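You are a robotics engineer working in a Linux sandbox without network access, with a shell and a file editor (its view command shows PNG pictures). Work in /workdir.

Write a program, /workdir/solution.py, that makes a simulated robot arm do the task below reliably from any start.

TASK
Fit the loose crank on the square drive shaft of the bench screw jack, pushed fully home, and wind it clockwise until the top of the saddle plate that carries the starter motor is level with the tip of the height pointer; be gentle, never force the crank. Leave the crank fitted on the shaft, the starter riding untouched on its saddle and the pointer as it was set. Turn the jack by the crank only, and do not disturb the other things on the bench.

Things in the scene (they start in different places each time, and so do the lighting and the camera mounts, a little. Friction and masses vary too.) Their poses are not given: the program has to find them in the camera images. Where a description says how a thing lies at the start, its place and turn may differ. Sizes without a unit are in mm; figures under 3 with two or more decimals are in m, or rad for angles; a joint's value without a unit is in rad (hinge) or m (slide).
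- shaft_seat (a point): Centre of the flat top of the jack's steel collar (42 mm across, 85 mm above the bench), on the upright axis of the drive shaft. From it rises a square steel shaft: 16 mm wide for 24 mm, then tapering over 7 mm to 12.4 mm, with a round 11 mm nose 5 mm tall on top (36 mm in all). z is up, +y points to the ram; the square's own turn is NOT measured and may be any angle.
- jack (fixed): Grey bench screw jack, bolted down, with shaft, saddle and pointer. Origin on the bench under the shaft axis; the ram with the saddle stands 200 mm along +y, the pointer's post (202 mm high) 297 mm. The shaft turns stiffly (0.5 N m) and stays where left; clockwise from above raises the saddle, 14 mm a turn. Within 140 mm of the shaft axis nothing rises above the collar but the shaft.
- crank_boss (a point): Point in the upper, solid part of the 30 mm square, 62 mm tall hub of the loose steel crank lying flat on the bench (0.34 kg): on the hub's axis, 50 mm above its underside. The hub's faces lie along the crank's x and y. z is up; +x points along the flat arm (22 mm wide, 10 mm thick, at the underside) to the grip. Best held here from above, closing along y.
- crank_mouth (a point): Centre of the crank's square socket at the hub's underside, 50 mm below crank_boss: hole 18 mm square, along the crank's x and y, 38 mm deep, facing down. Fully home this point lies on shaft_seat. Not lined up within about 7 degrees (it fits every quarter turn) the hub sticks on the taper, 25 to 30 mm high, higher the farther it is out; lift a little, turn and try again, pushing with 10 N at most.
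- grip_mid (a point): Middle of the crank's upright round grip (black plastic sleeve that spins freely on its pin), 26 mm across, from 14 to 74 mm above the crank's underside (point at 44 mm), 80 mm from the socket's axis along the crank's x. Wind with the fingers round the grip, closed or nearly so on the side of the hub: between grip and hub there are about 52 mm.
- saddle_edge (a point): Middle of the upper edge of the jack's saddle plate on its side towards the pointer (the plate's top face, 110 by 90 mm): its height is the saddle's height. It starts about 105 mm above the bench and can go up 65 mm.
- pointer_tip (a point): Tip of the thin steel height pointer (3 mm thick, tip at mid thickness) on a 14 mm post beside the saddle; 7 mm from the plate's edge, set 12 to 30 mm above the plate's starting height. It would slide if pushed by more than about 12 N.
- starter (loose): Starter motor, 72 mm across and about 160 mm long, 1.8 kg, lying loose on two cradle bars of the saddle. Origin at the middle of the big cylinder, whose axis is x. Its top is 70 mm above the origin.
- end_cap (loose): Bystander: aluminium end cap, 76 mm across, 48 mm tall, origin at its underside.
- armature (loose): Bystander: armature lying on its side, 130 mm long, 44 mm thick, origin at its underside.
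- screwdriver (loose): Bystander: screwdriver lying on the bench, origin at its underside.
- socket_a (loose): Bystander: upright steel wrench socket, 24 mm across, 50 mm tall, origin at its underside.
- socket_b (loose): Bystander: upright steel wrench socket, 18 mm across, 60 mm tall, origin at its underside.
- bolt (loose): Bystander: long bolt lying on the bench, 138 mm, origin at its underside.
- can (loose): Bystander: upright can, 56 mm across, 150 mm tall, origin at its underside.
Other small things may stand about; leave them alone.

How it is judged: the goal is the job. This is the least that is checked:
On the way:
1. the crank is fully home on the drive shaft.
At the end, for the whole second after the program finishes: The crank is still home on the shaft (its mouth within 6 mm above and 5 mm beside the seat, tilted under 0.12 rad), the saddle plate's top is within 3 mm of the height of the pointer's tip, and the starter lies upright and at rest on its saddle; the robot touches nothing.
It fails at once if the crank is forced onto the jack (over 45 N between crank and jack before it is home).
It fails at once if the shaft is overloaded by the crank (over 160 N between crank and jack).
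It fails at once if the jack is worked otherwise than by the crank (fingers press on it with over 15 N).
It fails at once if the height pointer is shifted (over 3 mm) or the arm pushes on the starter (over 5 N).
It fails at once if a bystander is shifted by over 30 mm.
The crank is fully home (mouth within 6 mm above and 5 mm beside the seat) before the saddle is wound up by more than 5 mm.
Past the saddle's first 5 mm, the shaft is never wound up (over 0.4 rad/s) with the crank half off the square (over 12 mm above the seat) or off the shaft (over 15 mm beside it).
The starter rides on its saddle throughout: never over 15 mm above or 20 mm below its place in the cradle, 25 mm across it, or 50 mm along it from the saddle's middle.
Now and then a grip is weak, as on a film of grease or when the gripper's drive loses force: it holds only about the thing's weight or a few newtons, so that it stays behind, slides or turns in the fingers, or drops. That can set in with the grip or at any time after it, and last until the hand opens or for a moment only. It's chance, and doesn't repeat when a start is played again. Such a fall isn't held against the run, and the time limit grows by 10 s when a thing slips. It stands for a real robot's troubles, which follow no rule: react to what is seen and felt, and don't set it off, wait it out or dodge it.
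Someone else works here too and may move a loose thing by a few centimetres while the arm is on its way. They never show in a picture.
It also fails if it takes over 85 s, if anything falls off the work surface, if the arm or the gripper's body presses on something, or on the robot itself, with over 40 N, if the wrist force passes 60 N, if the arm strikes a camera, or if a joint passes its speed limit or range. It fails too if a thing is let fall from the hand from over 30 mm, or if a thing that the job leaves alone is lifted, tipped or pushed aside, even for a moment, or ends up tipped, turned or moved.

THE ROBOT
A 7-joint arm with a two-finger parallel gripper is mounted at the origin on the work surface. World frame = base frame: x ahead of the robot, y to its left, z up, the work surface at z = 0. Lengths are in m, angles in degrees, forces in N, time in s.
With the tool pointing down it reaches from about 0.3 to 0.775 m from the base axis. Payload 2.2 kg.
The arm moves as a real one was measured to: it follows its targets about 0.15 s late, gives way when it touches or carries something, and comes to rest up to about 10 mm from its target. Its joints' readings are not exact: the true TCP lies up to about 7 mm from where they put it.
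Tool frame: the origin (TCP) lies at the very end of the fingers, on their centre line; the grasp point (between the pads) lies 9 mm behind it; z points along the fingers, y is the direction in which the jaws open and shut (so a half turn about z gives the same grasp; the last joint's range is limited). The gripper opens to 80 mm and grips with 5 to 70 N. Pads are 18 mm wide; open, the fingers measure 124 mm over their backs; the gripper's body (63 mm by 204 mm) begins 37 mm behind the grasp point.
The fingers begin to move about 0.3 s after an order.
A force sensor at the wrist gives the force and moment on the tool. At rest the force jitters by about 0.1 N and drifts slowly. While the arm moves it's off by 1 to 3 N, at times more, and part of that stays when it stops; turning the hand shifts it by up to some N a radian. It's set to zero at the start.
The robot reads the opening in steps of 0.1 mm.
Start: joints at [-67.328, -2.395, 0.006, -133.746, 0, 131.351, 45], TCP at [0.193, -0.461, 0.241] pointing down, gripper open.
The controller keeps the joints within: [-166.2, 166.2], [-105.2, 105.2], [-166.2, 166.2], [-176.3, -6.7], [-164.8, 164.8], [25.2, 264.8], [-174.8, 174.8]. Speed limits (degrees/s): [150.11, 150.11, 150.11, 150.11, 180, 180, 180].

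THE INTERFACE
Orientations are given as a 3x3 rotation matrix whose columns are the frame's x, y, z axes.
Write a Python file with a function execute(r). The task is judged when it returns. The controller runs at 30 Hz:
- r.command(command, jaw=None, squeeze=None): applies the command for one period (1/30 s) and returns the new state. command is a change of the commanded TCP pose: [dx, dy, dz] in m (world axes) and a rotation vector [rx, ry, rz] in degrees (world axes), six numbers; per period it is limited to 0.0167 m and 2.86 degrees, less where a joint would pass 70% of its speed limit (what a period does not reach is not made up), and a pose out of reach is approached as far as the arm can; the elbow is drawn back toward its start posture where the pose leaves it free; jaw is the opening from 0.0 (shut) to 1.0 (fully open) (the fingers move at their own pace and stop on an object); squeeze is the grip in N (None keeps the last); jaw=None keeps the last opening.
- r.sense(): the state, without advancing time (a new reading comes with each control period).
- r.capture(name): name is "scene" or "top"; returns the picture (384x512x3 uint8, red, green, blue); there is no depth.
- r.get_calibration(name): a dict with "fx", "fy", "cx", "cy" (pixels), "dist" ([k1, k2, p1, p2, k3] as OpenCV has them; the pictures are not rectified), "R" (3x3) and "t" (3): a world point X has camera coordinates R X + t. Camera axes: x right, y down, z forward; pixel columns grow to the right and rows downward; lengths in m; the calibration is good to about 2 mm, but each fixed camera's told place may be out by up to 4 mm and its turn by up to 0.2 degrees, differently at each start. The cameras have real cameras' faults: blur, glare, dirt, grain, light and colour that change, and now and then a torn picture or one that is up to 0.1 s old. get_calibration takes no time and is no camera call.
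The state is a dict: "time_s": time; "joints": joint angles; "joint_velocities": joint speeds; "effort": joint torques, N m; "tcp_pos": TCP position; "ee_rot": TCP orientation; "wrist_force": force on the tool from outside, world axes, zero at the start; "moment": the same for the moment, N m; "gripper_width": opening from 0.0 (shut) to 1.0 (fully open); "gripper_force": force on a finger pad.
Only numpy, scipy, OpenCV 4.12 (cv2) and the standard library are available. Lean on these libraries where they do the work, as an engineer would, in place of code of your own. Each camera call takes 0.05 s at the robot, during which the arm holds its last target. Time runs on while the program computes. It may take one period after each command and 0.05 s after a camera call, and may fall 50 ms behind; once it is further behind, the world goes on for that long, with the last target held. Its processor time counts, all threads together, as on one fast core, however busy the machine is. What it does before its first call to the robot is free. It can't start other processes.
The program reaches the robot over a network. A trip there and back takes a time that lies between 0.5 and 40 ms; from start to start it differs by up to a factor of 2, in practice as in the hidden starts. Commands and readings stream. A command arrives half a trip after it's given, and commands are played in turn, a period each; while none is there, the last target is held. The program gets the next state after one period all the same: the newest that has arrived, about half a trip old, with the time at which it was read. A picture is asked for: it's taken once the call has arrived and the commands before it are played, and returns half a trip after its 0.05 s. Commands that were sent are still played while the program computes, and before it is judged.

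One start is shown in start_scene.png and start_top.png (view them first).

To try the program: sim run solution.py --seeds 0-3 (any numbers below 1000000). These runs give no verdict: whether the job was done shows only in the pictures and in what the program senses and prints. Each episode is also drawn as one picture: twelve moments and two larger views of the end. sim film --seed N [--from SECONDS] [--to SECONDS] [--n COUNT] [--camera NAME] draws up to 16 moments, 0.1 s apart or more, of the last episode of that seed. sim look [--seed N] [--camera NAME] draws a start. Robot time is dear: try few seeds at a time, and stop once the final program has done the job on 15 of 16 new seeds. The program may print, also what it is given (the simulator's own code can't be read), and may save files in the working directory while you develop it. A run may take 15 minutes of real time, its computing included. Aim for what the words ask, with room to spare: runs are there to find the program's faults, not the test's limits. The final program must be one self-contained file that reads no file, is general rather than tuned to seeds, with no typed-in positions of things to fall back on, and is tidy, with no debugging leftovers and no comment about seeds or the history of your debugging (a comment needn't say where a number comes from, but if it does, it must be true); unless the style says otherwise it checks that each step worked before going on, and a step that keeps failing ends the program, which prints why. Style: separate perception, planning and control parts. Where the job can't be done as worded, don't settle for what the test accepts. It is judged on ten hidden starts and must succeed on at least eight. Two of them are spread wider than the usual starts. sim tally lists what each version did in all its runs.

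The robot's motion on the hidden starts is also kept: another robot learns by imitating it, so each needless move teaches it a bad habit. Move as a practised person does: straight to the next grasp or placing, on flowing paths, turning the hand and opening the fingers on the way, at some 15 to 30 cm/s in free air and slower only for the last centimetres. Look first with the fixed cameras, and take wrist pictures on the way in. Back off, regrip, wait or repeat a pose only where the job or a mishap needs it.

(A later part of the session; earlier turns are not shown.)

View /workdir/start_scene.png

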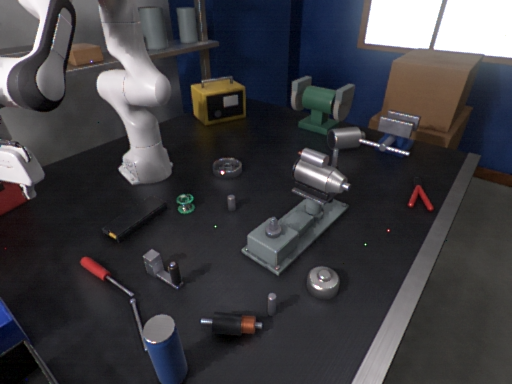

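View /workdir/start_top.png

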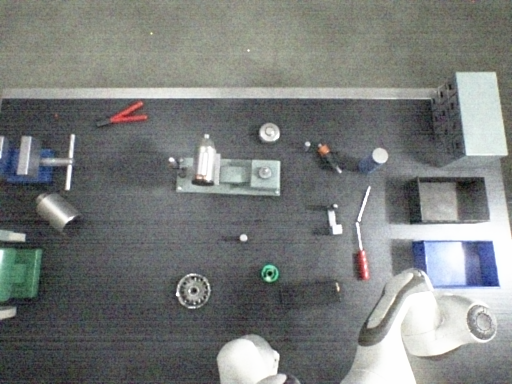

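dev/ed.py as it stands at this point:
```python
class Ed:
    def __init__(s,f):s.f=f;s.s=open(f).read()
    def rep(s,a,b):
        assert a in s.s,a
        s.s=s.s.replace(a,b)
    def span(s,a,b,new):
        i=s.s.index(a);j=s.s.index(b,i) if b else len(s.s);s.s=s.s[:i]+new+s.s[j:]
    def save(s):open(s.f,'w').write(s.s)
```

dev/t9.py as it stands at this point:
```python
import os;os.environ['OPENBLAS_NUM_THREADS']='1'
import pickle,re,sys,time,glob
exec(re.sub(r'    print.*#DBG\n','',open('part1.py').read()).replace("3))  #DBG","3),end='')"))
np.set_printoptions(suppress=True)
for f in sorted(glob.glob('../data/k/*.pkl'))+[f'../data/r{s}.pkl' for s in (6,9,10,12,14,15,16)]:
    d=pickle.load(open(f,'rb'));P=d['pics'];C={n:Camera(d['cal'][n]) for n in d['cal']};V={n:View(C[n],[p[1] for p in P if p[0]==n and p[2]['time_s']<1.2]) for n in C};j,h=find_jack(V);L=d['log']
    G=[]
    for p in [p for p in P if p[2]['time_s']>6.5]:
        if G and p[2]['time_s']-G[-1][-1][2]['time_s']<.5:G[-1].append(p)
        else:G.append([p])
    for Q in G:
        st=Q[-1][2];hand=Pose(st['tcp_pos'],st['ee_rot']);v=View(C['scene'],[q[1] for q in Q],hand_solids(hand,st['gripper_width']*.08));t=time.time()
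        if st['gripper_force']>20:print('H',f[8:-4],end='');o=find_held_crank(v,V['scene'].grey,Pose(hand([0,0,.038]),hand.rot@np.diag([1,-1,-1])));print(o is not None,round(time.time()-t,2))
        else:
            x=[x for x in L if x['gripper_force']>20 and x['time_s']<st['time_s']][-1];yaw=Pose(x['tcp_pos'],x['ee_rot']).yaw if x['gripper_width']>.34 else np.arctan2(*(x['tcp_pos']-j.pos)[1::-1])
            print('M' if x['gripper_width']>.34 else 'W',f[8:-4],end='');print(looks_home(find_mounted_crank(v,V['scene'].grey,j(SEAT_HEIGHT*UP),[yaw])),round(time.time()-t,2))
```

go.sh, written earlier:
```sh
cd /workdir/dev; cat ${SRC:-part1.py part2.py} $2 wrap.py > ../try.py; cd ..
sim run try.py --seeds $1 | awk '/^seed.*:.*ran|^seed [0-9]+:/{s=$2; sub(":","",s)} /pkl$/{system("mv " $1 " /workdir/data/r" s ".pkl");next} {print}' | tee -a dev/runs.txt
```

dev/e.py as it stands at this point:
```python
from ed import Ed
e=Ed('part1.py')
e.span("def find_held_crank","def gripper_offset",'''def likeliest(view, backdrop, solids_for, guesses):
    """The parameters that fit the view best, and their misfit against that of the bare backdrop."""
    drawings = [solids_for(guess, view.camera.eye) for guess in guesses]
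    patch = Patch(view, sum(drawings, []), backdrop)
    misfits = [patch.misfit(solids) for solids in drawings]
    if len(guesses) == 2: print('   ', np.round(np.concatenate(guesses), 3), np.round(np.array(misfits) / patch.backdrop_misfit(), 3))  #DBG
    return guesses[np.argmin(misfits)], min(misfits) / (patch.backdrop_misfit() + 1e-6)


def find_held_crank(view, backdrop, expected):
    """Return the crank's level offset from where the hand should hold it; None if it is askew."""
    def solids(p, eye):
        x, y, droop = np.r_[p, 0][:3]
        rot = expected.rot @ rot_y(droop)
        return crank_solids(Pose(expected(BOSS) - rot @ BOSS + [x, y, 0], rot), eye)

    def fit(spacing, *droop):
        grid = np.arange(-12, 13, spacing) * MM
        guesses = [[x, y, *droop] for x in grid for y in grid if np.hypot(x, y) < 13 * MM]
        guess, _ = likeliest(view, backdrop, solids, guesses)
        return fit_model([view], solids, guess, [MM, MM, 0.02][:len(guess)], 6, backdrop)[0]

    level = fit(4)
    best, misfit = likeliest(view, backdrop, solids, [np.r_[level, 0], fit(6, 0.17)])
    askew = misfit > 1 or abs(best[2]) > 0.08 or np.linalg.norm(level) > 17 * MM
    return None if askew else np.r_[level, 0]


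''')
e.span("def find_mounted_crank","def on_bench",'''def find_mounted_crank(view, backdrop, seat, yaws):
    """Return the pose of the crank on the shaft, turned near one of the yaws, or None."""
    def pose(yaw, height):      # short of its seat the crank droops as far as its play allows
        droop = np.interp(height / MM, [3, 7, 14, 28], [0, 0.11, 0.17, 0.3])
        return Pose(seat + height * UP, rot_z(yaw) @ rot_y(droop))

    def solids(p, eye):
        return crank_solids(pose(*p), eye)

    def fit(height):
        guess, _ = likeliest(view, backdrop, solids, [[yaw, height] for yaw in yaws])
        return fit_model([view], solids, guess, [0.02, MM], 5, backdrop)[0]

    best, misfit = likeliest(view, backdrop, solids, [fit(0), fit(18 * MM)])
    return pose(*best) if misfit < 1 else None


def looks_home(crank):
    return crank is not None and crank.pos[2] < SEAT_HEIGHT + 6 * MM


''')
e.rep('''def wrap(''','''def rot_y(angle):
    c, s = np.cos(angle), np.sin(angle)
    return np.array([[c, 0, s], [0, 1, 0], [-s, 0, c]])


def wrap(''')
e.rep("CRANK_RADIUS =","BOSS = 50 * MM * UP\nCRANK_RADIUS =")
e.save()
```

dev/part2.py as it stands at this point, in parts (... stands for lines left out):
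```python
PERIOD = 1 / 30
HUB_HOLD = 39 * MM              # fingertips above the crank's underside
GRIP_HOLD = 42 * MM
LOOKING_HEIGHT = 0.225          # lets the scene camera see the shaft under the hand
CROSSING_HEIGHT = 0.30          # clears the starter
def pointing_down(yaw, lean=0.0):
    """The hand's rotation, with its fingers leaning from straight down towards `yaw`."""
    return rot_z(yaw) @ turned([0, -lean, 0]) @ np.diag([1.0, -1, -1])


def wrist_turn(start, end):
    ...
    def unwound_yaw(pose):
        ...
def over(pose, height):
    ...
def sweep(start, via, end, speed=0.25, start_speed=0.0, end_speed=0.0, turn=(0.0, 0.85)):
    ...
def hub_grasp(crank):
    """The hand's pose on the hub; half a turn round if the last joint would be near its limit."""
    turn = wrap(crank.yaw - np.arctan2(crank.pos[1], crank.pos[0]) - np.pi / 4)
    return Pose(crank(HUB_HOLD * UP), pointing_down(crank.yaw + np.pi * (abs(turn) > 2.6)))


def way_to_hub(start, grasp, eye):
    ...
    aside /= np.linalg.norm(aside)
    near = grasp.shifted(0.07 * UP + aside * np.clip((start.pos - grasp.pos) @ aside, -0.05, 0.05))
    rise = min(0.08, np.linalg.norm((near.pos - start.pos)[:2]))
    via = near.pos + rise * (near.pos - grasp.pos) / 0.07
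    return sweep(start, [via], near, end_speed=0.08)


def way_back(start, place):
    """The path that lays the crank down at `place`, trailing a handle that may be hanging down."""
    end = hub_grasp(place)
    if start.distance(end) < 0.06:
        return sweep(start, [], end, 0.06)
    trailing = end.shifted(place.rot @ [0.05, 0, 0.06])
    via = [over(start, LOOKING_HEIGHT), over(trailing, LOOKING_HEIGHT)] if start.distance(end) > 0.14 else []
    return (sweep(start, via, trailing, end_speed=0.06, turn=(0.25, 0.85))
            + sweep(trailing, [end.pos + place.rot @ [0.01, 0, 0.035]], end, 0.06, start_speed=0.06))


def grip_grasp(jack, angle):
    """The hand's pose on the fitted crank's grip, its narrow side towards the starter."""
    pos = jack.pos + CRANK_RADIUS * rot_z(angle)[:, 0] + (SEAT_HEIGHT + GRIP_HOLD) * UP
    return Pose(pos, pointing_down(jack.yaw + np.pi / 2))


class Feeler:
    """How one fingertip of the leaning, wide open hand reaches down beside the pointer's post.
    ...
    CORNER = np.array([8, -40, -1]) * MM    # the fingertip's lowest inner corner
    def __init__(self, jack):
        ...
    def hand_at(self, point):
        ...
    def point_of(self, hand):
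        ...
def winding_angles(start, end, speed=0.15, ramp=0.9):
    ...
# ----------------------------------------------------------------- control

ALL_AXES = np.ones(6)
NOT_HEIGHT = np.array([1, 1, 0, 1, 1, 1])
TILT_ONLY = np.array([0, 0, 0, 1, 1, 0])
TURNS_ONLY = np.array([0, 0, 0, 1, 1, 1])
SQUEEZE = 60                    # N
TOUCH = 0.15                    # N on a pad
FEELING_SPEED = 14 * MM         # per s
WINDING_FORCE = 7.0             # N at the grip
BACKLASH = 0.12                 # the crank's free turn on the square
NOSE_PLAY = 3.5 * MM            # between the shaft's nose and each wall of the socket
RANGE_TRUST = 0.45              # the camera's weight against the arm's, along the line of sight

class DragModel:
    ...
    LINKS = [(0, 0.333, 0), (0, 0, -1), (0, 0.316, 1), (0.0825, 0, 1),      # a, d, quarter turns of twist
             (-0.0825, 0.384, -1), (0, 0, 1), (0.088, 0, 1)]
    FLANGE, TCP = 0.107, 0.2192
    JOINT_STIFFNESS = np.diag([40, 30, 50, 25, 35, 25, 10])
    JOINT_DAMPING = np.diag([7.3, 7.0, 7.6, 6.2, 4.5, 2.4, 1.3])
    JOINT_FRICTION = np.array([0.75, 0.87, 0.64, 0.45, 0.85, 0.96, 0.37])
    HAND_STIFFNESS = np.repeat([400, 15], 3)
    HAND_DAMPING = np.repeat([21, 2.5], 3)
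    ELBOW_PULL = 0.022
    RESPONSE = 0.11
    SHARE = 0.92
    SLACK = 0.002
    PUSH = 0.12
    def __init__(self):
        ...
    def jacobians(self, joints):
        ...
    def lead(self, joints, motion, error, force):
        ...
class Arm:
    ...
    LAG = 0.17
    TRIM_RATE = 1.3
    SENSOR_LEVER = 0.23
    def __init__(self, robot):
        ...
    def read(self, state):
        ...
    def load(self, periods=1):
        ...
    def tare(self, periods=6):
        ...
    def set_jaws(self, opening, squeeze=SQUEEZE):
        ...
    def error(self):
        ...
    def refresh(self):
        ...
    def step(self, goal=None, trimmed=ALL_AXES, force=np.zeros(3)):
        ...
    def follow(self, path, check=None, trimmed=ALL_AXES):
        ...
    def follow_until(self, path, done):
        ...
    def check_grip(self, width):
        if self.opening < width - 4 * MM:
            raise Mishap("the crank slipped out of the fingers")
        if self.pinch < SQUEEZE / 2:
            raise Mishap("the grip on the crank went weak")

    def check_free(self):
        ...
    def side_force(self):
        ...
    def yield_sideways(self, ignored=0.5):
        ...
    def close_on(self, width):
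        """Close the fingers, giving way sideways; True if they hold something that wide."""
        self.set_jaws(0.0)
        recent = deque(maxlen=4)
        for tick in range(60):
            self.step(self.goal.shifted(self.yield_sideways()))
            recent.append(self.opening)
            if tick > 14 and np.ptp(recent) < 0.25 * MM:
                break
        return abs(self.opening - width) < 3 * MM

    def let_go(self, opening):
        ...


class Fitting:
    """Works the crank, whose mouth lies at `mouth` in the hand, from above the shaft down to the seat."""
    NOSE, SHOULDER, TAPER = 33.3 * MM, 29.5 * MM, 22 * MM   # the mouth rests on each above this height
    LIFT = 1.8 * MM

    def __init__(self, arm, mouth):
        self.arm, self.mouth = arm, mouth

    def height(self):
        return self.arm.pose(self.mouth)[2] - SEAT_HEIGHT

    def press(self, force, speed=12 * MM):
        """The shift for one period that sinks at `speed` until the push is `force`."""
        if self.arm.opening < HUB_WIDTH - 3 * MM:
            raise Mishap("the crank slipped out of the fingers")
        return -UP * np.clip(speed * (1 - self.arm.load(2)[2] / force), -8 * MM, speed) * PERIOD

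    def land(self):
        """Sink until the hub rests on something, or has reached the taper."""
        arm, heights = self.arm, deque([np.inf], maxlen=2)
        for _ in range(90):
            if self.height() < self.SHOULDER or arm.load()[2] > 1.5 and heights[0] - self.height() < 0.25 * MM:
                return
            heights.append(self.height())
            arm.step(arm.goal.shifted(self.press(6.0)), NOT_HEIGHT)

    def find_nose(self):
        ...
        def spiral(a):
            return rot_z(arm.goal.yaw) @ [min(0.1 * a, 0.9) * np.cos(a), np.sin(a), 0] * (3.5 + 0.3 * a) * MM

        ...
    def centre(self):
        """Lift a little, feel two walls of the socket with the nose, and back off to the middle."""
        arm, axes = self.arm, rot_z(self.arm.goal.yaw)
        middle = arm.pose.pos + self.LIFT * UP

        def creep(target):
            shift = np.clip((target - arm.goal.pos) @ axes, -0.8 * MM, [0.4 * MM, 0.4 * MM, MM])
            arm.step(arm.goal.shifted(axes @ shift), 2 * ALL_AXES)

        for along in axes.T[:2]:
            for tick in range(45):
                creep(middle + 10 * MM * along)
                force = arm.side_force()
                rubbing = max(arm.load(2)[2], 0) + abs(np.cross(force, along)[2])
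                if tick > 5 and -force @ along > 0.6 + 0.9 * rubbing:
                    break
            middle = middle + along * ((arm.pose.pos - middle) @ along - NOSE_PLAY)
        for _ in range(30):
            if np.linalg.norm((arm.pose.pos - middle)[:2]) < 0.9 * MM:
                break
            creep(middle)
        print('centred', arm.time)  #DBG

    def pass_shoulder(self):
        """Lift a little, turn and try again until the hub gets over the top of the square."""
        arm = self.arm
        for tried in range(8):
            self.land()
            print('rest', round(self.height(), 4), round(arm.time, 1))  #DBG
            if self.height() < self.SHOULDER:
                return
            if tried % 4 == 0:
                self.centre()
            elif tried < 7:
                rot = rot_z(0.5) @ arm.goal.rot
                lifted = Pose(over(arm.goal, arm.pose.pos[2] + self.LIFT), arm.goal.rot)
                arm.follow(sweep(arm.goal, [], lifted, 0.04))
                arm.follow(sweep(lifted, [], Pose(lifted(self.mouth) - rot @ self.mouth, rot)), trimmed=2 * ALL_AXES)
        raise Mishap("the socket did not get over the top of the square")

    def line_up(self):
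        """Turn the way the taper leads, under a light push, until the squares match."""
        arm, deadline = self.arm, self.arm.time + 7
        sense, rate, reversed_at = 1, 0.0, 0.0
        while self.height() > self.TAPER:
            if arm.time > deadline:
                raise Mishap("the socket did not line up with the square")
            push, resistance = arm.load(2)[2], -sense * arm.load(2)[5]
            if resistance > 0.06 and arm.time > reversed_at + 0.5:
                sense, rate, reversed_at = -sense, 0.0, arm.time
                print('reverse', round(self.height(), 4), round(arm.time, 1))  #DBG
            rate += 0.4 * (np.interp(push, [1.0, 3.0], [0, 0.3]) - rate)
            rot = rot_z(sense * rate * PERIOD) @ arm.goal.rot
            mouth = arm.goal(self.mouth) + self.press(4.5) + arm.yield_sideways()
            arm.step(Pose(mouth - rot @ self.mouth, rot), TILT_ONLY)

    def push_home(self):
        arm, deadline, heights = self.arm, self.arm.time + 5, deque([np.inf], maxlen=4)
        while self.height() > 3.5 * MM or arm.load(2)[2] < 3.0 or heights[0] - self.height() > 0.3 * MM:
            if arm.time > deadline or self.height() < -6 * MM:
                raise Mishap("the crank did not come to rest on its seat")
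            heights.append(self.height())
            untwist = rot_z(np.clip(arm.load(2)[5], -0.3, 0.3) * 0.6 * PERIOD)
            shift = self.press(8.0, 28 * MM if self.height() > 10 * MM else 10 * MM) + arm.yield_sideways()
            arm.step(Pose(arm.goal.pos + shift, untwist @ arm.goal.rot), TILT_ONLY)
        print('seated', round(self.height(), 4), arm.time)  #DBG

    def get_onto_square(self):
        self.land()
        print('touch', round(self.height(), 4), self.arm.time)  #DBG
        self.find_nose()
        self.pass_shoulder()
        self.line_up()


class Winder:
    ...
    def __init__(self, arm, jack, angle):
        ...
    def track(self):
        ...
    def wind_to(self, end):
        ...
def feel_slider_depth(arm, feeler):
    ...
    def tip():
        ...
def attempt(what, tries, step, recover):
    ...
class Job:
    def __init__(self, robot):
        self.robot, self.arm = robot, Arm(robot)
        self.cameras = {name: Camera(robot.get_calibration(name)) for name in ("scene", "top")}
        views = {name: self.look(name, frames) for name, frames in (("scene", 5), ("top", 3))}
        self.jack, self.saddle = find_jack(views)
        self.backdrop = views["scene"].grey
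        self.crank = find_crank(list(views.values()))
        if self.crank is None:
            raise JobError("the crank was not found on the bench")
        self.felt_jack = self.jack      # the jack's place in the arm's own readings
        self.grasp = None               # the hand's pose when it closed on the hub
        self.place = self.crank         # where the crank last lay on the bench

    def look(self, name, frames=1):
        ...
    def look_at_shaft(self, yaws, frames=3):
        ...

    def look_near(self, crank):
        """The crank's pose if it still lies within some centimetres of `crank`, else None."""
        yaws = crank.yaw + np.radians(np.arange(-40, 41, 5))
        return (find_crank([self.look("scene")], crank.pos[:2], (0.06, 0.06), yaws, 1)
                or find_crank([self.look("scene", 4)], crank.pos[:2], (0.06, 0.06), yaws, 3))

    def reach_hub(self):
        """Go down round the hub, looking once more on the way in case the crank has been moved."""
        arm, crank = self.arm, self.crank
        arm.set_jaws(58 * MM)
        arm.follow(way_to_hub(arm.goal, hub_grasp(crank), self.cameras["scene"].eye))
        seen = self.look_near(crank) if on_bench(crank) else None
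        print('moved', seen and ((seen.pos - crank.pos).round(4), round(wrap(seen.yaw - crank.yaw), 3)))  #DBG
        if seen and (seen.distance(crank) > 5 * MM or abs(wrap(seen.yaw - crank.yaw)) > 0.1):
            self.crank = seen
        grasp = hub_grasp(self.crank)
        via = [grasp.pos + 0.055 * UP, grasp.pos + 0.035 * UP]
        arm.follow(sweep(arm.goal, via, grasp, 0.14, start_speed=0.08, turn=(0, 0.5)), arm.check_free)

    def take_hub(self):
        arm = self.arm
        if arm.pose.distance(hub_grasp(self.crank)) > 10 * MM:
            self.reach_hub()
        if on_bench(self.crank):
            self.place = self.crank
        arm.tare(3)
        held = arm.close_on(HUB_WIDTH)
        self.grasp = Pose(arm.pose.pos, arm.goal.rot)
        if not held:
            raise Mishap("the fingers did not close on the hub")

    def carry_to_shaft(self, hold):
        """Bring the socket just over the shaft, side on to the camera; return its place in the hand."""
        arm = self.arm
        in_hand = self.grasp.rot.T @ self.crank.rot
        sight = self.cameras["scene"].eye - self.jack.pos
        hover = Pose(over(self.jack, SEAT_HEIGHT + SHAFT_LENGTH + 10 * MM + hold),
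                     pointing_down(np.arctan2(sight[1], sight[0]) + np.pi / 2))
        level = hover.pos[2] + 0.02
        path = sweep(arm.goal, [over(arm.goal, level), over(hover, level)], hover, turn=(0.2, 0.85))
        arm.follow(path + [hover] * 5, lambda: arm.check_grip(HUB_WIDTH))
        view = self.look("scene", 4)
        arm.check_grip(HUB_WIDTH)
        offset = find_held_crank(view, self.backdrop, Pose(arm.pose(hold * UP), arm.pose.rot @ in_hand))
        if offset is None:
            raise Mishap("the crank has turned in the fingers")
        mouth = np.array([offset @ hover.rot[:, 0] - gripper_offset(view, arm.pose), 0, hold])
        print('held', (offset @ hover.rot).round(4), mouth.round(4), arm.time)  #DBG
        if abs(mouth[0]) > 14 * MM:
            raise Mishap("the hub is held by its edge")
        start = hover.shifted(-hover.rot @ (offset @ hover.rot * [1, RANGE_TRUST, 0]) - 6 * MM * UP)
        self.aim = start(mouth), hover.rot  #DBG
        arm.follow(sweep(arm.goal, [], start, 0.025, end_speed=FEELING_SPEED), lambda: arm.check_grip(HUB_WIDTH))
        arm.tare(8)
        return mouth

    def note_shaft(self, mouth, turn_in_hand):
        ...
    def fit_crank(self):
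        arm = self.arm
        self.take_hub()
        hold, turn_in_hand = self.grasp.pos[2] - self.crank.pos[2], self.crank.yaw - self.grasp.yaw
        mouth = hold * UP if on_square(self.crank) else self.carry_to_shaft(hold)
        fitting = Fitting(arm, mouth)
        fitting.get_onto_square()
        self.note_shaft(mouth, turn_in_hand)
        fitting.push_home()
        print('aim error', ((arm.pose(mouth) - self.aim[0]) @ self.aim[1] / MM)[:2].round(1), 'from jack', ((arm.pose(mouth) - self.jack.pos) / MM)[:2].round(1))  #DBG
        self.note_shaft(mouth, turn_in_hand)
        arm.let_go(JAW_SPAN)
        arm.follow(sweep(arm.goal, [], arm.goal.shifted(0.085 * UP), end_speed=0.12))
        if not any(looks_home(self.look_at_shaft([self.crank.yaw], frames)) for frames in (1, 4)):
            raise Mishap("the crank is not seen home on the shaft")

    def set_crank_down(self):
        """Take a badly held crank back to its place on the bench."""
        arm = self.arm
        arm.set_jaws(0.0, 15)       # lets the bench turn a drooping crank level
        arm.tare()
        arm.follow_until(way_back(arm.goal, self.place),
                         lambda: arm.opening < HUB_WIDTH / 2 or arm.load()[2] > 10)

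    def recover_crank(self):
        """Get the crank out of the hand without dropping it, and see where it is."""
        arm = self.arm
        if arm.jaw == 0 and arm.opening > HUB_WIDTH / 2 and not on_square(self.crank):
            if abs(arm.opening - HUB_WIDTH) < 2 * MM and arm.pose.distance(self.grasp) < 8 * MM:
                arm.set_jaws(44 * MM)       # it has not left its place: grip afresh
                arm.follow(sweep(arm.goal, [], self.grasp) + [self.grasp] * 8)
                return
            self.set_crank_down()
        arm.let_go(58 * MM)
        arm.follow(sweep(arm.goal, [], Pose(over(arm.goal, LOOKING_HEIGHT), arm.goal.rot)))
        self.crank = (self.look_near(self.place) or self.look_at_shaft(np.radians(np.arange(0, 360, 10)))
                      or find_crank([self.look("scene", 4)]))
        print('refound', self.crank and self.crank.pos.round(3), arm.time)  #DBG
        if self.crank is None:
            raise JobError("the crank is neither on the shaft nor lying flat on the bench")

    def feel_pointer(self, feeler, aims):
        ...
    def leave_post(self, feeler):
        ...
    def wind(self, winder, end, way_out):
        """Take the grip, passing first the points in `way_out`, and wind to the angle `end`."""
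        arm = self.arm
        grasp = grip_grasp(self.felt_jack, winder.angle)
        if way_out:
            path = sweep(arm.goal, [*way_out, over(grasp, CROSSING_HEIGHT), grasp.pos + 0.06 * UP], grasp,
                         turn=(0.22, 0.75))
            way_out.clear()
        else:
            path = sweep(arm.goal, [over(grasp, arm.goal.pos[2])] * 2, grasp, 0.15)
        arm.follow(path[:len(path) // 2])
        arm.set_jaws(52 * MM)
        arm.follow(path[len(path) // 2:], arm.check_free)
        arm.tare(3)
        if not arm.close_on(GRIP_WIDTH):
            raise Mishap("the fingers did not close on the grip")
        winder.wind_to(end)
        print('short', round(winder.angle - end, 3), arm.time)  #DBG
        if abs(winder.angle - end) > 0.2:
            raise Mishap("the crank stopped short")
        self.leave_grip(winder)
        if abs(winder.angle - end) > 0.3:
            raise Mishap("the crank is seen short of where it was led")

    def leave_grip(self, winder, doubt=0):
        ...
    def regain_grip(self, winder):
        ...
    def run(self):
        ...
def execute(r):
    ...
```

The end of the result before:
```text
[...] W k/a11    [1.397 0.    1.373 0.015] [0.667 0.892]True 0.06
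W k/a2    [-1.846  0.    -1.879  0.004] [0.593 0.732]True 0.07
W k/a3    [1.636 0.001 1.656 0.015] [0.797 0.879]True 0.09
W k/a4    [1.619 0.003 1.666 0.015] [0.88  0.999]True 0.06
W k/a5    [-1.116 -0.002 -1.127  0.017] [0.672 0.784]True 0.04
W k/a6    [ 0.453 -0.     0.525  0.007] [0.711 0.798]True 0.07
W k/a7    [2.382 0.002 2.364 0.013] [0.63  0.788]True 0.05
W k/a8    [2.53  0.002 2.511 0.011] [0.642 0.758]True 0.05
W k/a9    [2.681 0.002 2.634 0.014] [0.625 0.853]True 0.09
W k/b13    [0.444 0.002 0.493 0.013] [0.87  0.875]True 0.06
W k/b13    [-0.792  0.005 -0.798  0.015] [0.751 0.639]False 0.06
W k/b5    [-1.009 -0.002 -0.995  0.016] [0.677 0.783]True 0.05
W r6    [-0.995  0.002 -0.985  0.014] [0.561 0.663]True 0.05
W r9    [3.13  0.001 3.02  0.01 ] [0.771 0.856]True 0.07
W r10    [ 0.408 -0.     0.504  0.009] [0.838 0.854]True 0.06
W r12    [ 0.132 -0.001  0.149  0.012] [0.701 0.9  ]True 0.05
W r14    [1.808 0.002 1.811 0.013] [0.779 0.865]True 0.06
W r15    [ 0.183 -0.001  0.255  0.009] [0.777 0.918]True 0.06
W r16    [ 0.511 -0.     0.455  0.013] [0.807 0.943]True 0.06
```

```bash
cd /workdir/dev && cat > e.py <<'E'
from ed import Ed
e=Ed('part1.py')
e.span("def likeliest","def gripper_offset",'''def misfits(view, backdrop, solids_for, guesses):
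    """How badly each guess fits the view; 1 is as badly as the bare backdrop does."""
    drawings = [solids_for(guess, view.camera.eye) for guess in guesses]
    patch = Patch(view, sum(drawings, []), backdrop)
    return np.array([patch.misfit(solids) for solids in drawings]) / (patch.backdrop_misfit() + 1e-6)


def find_held_crank(view, backdrop, expected):
    """Return the crank's level offset from where the hand should hold it; None if it is askew."""
    def solids(p, eye):
        x, y, droop = np.r_[p, 0][:3]
        return crank_solids(Pose(expected.pos + [x, y, 0], expected.rot @ rot_y(droop)), eye)

    grid = np.arange(-12, 13, 4) * MM
    guesses = [[x, y] for x in grid for y in grid if np.hypot(x, y) < 13 * MM]
    guess = guesses[misfits(view, backdrop, solids, guesses).argmin()]
    offset, (match,) = fit_model([view], solids, guess, [MM, MM], 6, backdrop)
    (_, _, droop), _ = fit_model([view], solids, [*offset, 0], [MM, MM, 0.02], 4, backdrop)
    print('droop', round(droop, 3), round(match, 2), offset.round(4))  #DBG
    askew = match < 0.2 or abs(droop) > 0.07 or np.linalg.norm(offset) > 16 * MM
    return None if askew else np.r_[offset, 0]


''')
e.span("def find_mounted_crank","def on_bench",'''def find_mounted_crank(view, backdrop, seat, yaws):
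    """Return the pose of the crank on the shaft, turned near one of the yaws, or None."""
    def fit(height, droop):
        def pose(p):
            return Pose(seat + p[1] * UP, rot_z(p[0]) @ rot_y(droop))

        def solids(p, eye):
            return crank_solids(pose(p), eye)

        yaw = yaws[misfits(view, backdrop, solids, [[yaw, height] for yaw in yaws]).argmin()]
        return pose(fit_model([view], solids, [yaw, height], [0.02, MM], 5, backdrop)[0])

    # Short of its seat the crank droops; the picture has to show that clearly to be believed.
    cranks = [fit(0, 0), fit(18 * MM, 0.18)]
    misfit = misfits(view, backdrop, crank_solids, cranks) * [1, 1.12]
    print('mounted', np.round([[c.yaw - yaws[0], c.pos[2] - seat[2]] for c in cranks], 4).ravel(), misfit.round(3))  #DBG
    return cranks[misfit.argmin()] if misfit.min() < 1 else None


def looks_home(crank):
    """A picture tells a seated crank from one stuck high up; the last millimetres are felt."""
    return crank is not None and crank.pos[2] < SEAT_HEIGHT + 8 * MM


''')
e.rep("BOSS = 50 * MM * UP\n","")
e.save()
E
python3 e.py; sed -i "s/^exec(re.*/exec(re.sub(r'    print\\\\(.(seen|droop).*#DBG\\\\n','',open('part1.py').read()).replace('3))  #DBG','3),end=\"\")'))/" t9.py; python3 t9.py | sort -s -k1,1 | grep -v '^H.*True'
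```

```text
H k/b5False 0.11
M k/a0mounted [ 0.0084  0.0024 -0.0213  0.0125] [0.565 0.961]True 0.05
M k/a1mounted [-0.0544 -0.0002  0.0048  0.0096] [0.511 0.721]True 0.05
M k/a11mounted [ 0.0029 -0.0003 -0.0155  0.0141] [0.762 0.976]True 0.05
M k/a2mounted [-0.0177  0.0008  0.0029  0.0133] [0.635 0.934]True 0.05
M k/a3mounted [-0.0407  0.0018  0.0117  0.013 ] [0.599 0.965]True 0.07
M k/a4mounted [0.0005 0.0003 0.1098 0.0096] [0.73  0.933]True 0.08
M k/a5mounted [-0.0089 -0.0032  0.0954  0.0097] [0.824 0.945]True 0.06
M k/a6mounted [-0.0072  0.0006 -0.0451  0.0112] [0.642 0.861]True 0.04
M k/a7mounted [-0.025   0.0018  0.0167  0.0153] [0.778 0.997]True 0.05
M k/a8mounted [-0.0491 -0.0008  0.0827  0.0134] [0.799 0.969]True 0.06
M k/a9mounted [-0.0375  0.0027  0.0388  0.0145] [0.577 0.943]True 0.06
M k/b13mounted [-0.208   0.0068 -0.0106  0.0109] [0.755 0.568]False 0.06
M k/b13mounted [0.0272 0.0033 0.1413 0.0121] [0.798 0.62 ]False 0.06
M k/b13mounted [-0.023   0.0043  0.1071  0.0123] [0.782 0.7  ]False 0.06
M k/b5mounted [-0.1931  0.0065 -0.0151  0.0232] [1.198 1.306]False 0.07
M k/b5mounted [-0.1915  0.0067 -0.0485  0.0245] [1.284 1.395]False 0.07
M k/b5mounted [ 0.0031  0.0009 -0.0158  0.0144] [0.851 0.964]True 0.05
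M r6mounted [ 0.0029 -0.0004  0.0655  0.0193] [0.634 1.009]True 0.05
M r9mounted [-0.0289  0.0018  0.0551  0.0139] [0.572 0.973]True 0.07
M r10mounted [-0.0292  0.0018  0.0056  0.0132] [0.801 1.064]True 0.06
M r12mounted [ 0.0226 -0.0028  0.0694  0.0125] [0.559 0.913]True 0.05
M r14mounted [-0.038   0.0005 -0.03    0.0167] [0.808 1.028]True 0.04
M r15mounted [-0.0332 -0.0003  0.0408  0.015 ] [0.715 1.023]True 0.06
M r16mounted [-0.0037  0.0007  0.0354  0.0167] [0.865 0.98 ]True 0.07
W k/a0mounted [ 0.0411 -0.0004  0.0073  0.0177] [0.66  1.151]True 0.06
W k/a1mounted [ 0.0095 -0.0012 -0.0511  0.0204] [0.72  1.082]True 0.04
W k/a11mounted [0.1441 0.0004 0.1303 0.0149] [0.657 0.996]True 0.07
W k/a2mounted [0.0421 0.0004 0.0853 0.0198] [0.593 1.038]True 0.07
W k/a3mounted [0.0325 0.0011 0.0639 0.0156] [0.797 0.984]True 0.06
W k/a4mounted [0.0024 0.0029 0.0553 0.0149] [0.882 1.122]True 0.09
W k/a5mounted [ 0.0173 -0.0018  0.0272  0.0188] [0.672 0.823]True 0.05
W k/a6mounted [ 0.0535 -0.0001 -0.024   0.0211] [0.729 0.996]True 0.06
W k/a7mounted [0.081  0.0021 0.0492 0.0126] [0.63  0.892]True 0.05
W k/a8mounted [0.0807 0.0017 0.0648 0.0154] [0.646 0.984]True 0.06
W k/a9mounted [0.0607 0.0025 0.0094 0.0141] [0.623 0.958]True 0.07
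W k/b13mounted [-0.0189  0.0018 -0.0079  0.0153] [0.877 0.993]True 0.06
W k/b13mounted [0.0359 0.0099 0.0234 0.0156] [0.589 0.715]False 0.07
W k/b5mounted [ 0.0487 -0.0022  0.0593  0.0204] [0.682 0.868]True 0.06
W r6mounted [-0.0031  0.0017  0.0049  0.0199] [0.56  0.697]True 0.05
W r9mounted [-0.0099  0.0013 -0.1512  0.0113] [0.771 0.978]True 0.07
W r10mounted [ 0.0185 -0.0002  0.0724  0.0161] [0.842 1.064]True 0.06
W r12mounted [ 0.0068 -0.0013 -0.0284  0.0181] [0.698 0.999]True 0.05
W r14mounted [0.0297 0.002  0.0359 0.0142] [0.779 0.976]True 0.06
W r15mounted [ 0.037  -0.0008  0.0171  0.0201] [0.778 1.045]True 0.06
W r16mounted [ 0.0645 -0.0002  0.0052  0.021 ] [0.826 1.048]True 0.07
```

```bash
cd /workdir/dev && cat > e.py <<'E'
from ed import Ed
e=Ed('part2.py')
e.rep("rot_z(yaw) @ turned([0, -lean, 0]) @","rot_z(yaw) @ rot_y(-lean) @")
e.rep("pointing_down(crank.yaw + np.pi * (abs(turn) > 2.6)))","crank.rot @ pointing_down(np.pi * (abs(turn) > 2.6)))")
e.span("def way_back","def grip_grasp",'''def way_back(start, place):
    """The path that lays the crank down at `place`, trailing a handle that may be hanging down."""
    end = hub_grasp(place)
    if start.distance(end) < 0.09:
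        return sweep(start, [], end, 0.06)
    trailing = end.shifted(place.rot @ [0.04, 0, 0.06])
    away = np.linalg.norm((start.pos - end.pos)[:2])
    level = np.interp(away, [0.05, 0.15], [start.pos[2], LOOKING_HEIGHT])
    return (sweep(start, [over(start, level), over(trailing, level)], trailing,
                  end_speed=0.05, turn=(0.25, 0.85))
            + sweep(trailing, [end.pos + place.rot @ [0.01, 0, 0.035]], end, 0.05, start_speed=0.05))


''')
e.rep("if self.pinch < SQUEEZE / 2:","if self.pinch < FIRM:")
e.rep("TOUCH = 0.15 ","FIRM = 0.88 * SQUEEZE           # the least that a sound grip reads\nTOUCH = 0.15 ")
e.span("    def __init__(self, arm, mouth)","    def height",'''    def __init__(self, arm, mouth, held_true):
        self.arm, self.mouth = arm, mouth
        self.held_true = held_true      # the crank is known to lie level in the hand, where it was taken

''')
e.rep('''        if self.arm.opening < HUB_WIDTH - 3 * MM:
            raise Mishap("the crank slipped out of the fingers")
''','''        if self.height() > self.NOSE or self.arm.opening < HUB_WIDTH - 4 * MM:
            self.arm.check_grip(HUB_WIDTH)
        elif self.arm.pinch < FIRM:     # once over the nose, a slipping crank is safest going on down
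            self.held_true = False
''')
e.span("    def push_home","    def get_onto_square",'''    def push_home(self, droop_axis):
        """Push down the square. If the hub jams, ease its handle up until it sinks no further."""
        arm, deadline = self.arm, self.arm.time + 7
        lowest, stalled, eased, jammed = np.inf, 0, 0.0, False
        while eased < 0.06 and not (self.held_true and stalled > 2 and abs(self.height()) < 2.5 * MM):
            if arm.time > deadline or self.height() < -12 * MM:
                raise Mishap("the crank did not come to rest on its seat")
            _, _, push, _, _, twist = arm.load(2)
            if self.height() < lowest - 0.3 * MM:
                lowest, stalled, eased = self.height(), 0, 0.0
            stalled += push > 3
            jammed |= stalled > 5 and push > 6
            ease = 0.11 * PERIOD * (jammed and push > 4.5)
            eased += ease
            rot = turned(np.clip(twist, -0.3, 0.3) * 0.6 * PERIOD * UP - ease * droop_axis) @ arm.goal.rot
            self.guide(self.press(8.0, 28 * MM if self.height() > 10 * MM else 10 * MM), rot)
        print('seated', round(self.height(), 4), arm.time, jammed, (arm.pose.rot[:, 2]).round(3))  #DBG

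''')
e.rep('''            rot = rot_z(sense * rate * PERIOD) @ arm.goal.rot
            mouth = arm.goal(self.mouth) + self.press(4.5) + arm.yield_sideways()
            arm.step(Pose(mouth - rot @ self.mouth, rot), TILT_ONLY)
''','''            self.guide(self.press(4.5), rot_z(sense * rate * PERIOD) @ arm.goal.rot)
''')
e.rep('''    def land(self):''','''    def guide(self, shift, rot):
        """One period of shifting the mouth and turning about it, led sideways by the shaft."""
        mouth = self.arm.goal(self.mouth) + shift + self.arm.yield_sideways()
        self.arm.step(Pose(mouth - rot @ self.mouth, rot), TILT_ONLY)

    def land(self):''')
e.rep('''        mouth = hold * UP if on_square(self.crank) else self.carry_to_shaft(hold)
        fitting = Fitting(arm, mouth)
        fitting.get_onto_square()
        self.note_shaft(mouth, turn_in_hand)
        fitting.push_home()
''','''        mouth = hold * UP if on_square(self.crank) else self.carry_to_shaft(hold)
        fitting = Fitting(arm, mouth, held_true=on_bench(self.crank))
        fitting.get_onto_square()
        self.note_shaft(mouth, turn_in_hand)
        fitting.push_home(self.crank.rot[:, 1])
''')
e.span("    def set_crank_down","        arm.let_go(58 * MM)\n        arm.follow",'''    def set_crank_down(self):
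        """Take a badly held crank back to its place on the bench."""
        arm = self.arm
        arm.tare()
        for pose in way_back(arm.goal, self.place):
            if arm.opening < HUB_WIDTH / 2 or arm.load()[2] > 10:
                break
            if pose.pos[2] < HUB_HOLD + 0.06 and arm.pinch > FIRM:
                arm.set_jaws(0.0, 15)       # lets the bench turn a drooping crank level
            arm.step(pose)

    def recover_crank(self):
        """Get the crank out of the hand without dropping it, and see where it is."""
        arm = self.arm
        if arm.jaw == 0 and not on_square(self.crank):
            self.set_crank_down()
        print('release at', arm.pose.pos.round(3), round(arm.opening, 3), arm.time)  #DBG
''')
# grasp is now only needed within one try
e.rep('''        self.grasp = None               # the hand's pose when it closed on the hub
''','')
e.span("    def take_hub","    def carry_to_shaft",'')
e.rep('''    def reach_hub(self):
        """Go down round the hub,''','''    def take_hub(self):
        """Grasp the hub,''')
e.rep('''start_speed=0.08, turn=(0, 0.5)), arm.check_free)
''','''start_speed=0.08, turn=(0, 0.5)), arm.check_free)
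        if not arm.close_on(HUB_WIDTH):
            raise Mishap("the fingers did not close on the hub")
''')
e.rep('''        grasp = hub_grasp(self.crank)
''','''        if on_bench(self.crank):
            self.place = self.crank
        grasp = hub_grasp(self.crank)
''')
e.rep('''        arm.tare(3)
        if not arm.close_on(GRIP''','''        if not arm.close_on(GRIP''')
e.rep('''        self.set_jaws(0.0)
''','''        self.tare(3)
        self.set_jaws(0.0)
''')
e.rep("self.grasp.rot.T @ self.crank.rot","arm.goal.rot.T @ self.crank.rot");e.rep("self.grasp.pos[2]","arm.pose.pos[2]");e.rep("self.grasp.yaw","arm.goal.yaw")
e.save()
E
python3 e.py; cat > xweak.py <<'E'

# dev only: emulated slips. EV = [(condition, kind, ticks)]
_init = Job.__init__
class _W:
    def __init__(s, r): s.r = r; s.sense, s.capture, s.get_calibration = r.sense, r.capture, r.get_calibration; s.left = 0; s.ev = list(EV); s.t0 = None
    def command(s, c, jaw=None, squeeze=None):
        st = s.r.sense(); z = st['tcp_pos'][2] * 1e3; w = st['gripper_width'] * 80
        if jaw != 0: s.left = 0; s.t0 = None
        elif s.t0 is None and st['gripper_force'] > 40: s.t0 = st['time_s']
        if s.t0 and s.ev and not s.left and eval(s.ev[0][0], dict(z=z, w=w, t=st['time_s'] - s.t0)):
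            _, s.kind, s.left = s.ev.pop(0); print('EVENT', s.kind, round(st['time_s'], 1), round(z))
        if s.left:
            s.left -= 1; squeeze = 5
            if s.kind != 'weak': jaw = s.kind / 80
        return s.r.command(c, jaw, squeeze)
Job.__init__ = lambda self, r: _init(self, _W(r))
E
cat > ev.sh <<'E'
(echo; echo "EV=[$2]"; cat xweak.py $3) > /tmp/ev.py; bash go.sh $1 /tmp/ev.py | grep -v -E '^\s+(\[\[|seen|post|edge|slider|ANGLE|spiral 0.0)|^1 run'
E
bash ev.sh 13 "('t>.35','weak',3),('t>4 and z<156.5','weak',25),('t>3 and w<27','weak',999)"; bash ev.sh 70 "('t>1.6','weak',999)"
```

```text
seed 13: ran (50.48 s, 1.43 s of it while the program computed)
  peaks (forces smoothed over 0.04 s; joint_speed as a share of its limit): {'wrist_N': 16.89, 'joint_speed': 0.26}; upsets: ['crank was moved 32 mm at 3.5 s']
  printed:
    moved (array([-0.0176, -0.0273,  0.    ]), np.float64(0.001))
    EVENT weak 6.2 39
    While fitting the crank: the grip on the crank went weak
    release at [ 0.545 -0.128  0.043] 0.03 6.9083
    refound [ 0.544 -0.125  0.   ] 8.925
    moved (array([ 0.0001, -0.    ,  0.    ]), np.float64(-0.002))
    droop -0.008 0.53 [-0.0027  0.006 ]
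    held [ 0.0012 -0.0065  0.    ] [0.0008 0.     0.0385] 14.1333
    EVENT weak 15.4 155
    touch 0.0293 15.725
    rest 0.0293 15.7
    seated 0.0011 19.6583 True [ 0.067  0.054 -0.996]
    aim error [3.4 0.4] from jack [ 4.3 -1. ]
    mounted [-0.0032 -0.0014  0.054   0.012 ] [0.629 0.941]
    pointer 0.1333 saddle 0.1023
    EVENT weak 35.2 127
    While winding: the grip on the crank went weak
    While winding: the fingers did not close on the grip
    mounted [7.2102e+00 1.0000e-03 7.2032e+00 1.1400e-02] [0.609 1.015]
    short -0.083 47.325
    mounted [ 1.25667e+01 -3.00000e-04  1.25813e+01  2.33000e-02] [0.796 0.917]
    Done: the crank is home and the saddle is wound up by 31.0 mm.
seed 13 drawn, picture: /workdir/pics/film_79_13.png
seed 70: ran (43.51 s, 0.97 s of it while the program computed)
  peaks (forces smoothed over 0.04 s; joint_speed as a share of its limit): {'wrist_N': 15.09, 'joint_speed': 0.34}; upsets: ['crank was moved 34 mm at 2.9 s']
  printed:
    moved (array([-0.0324,  0.0029,  0.    ]), np.float64(-0.004))
    EVENT weak 6.8 183
    While fitting the crank: the grip on the crank went weak
    release at [ 0.495 -0.222  0.104] 0.03 9.0417
    refound [ 0.448 -0.154  0.   ] 10.7917
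    moved (array([-0.0005,  0.0006,  0.    ]), np.float64(0.002))
    droop 0.021 0.31 [-0.0016  0.0118]
    held [ 0.0069 -0.0097  0.    ] [0.0056 0.     0.038 ] 16.8167
    touch 0.0294 18.425
    rest 0.0294 18.4
    seated -0.0001 22.025 False [-0.001  0.    -1.   ]
    aim error [ 0.2 -0.3] from jack [ 2.  -3.8]
    mounted [-0.0501  0.0012  0.0337  0.0131] [0.719 0.995]
    pointer 0.1228 saddle 0.1032
    short -0.043 40.3083
    mounted [6.3298e+00 1.1000e-03 6.3558e+00 1.8500e-02] [0.736 0.978]
    Done: the crank is home and the saddle is wound up by 19.6 mm.
seed 70 drawn, picture: /workdir/pics/film_80_70.png
```

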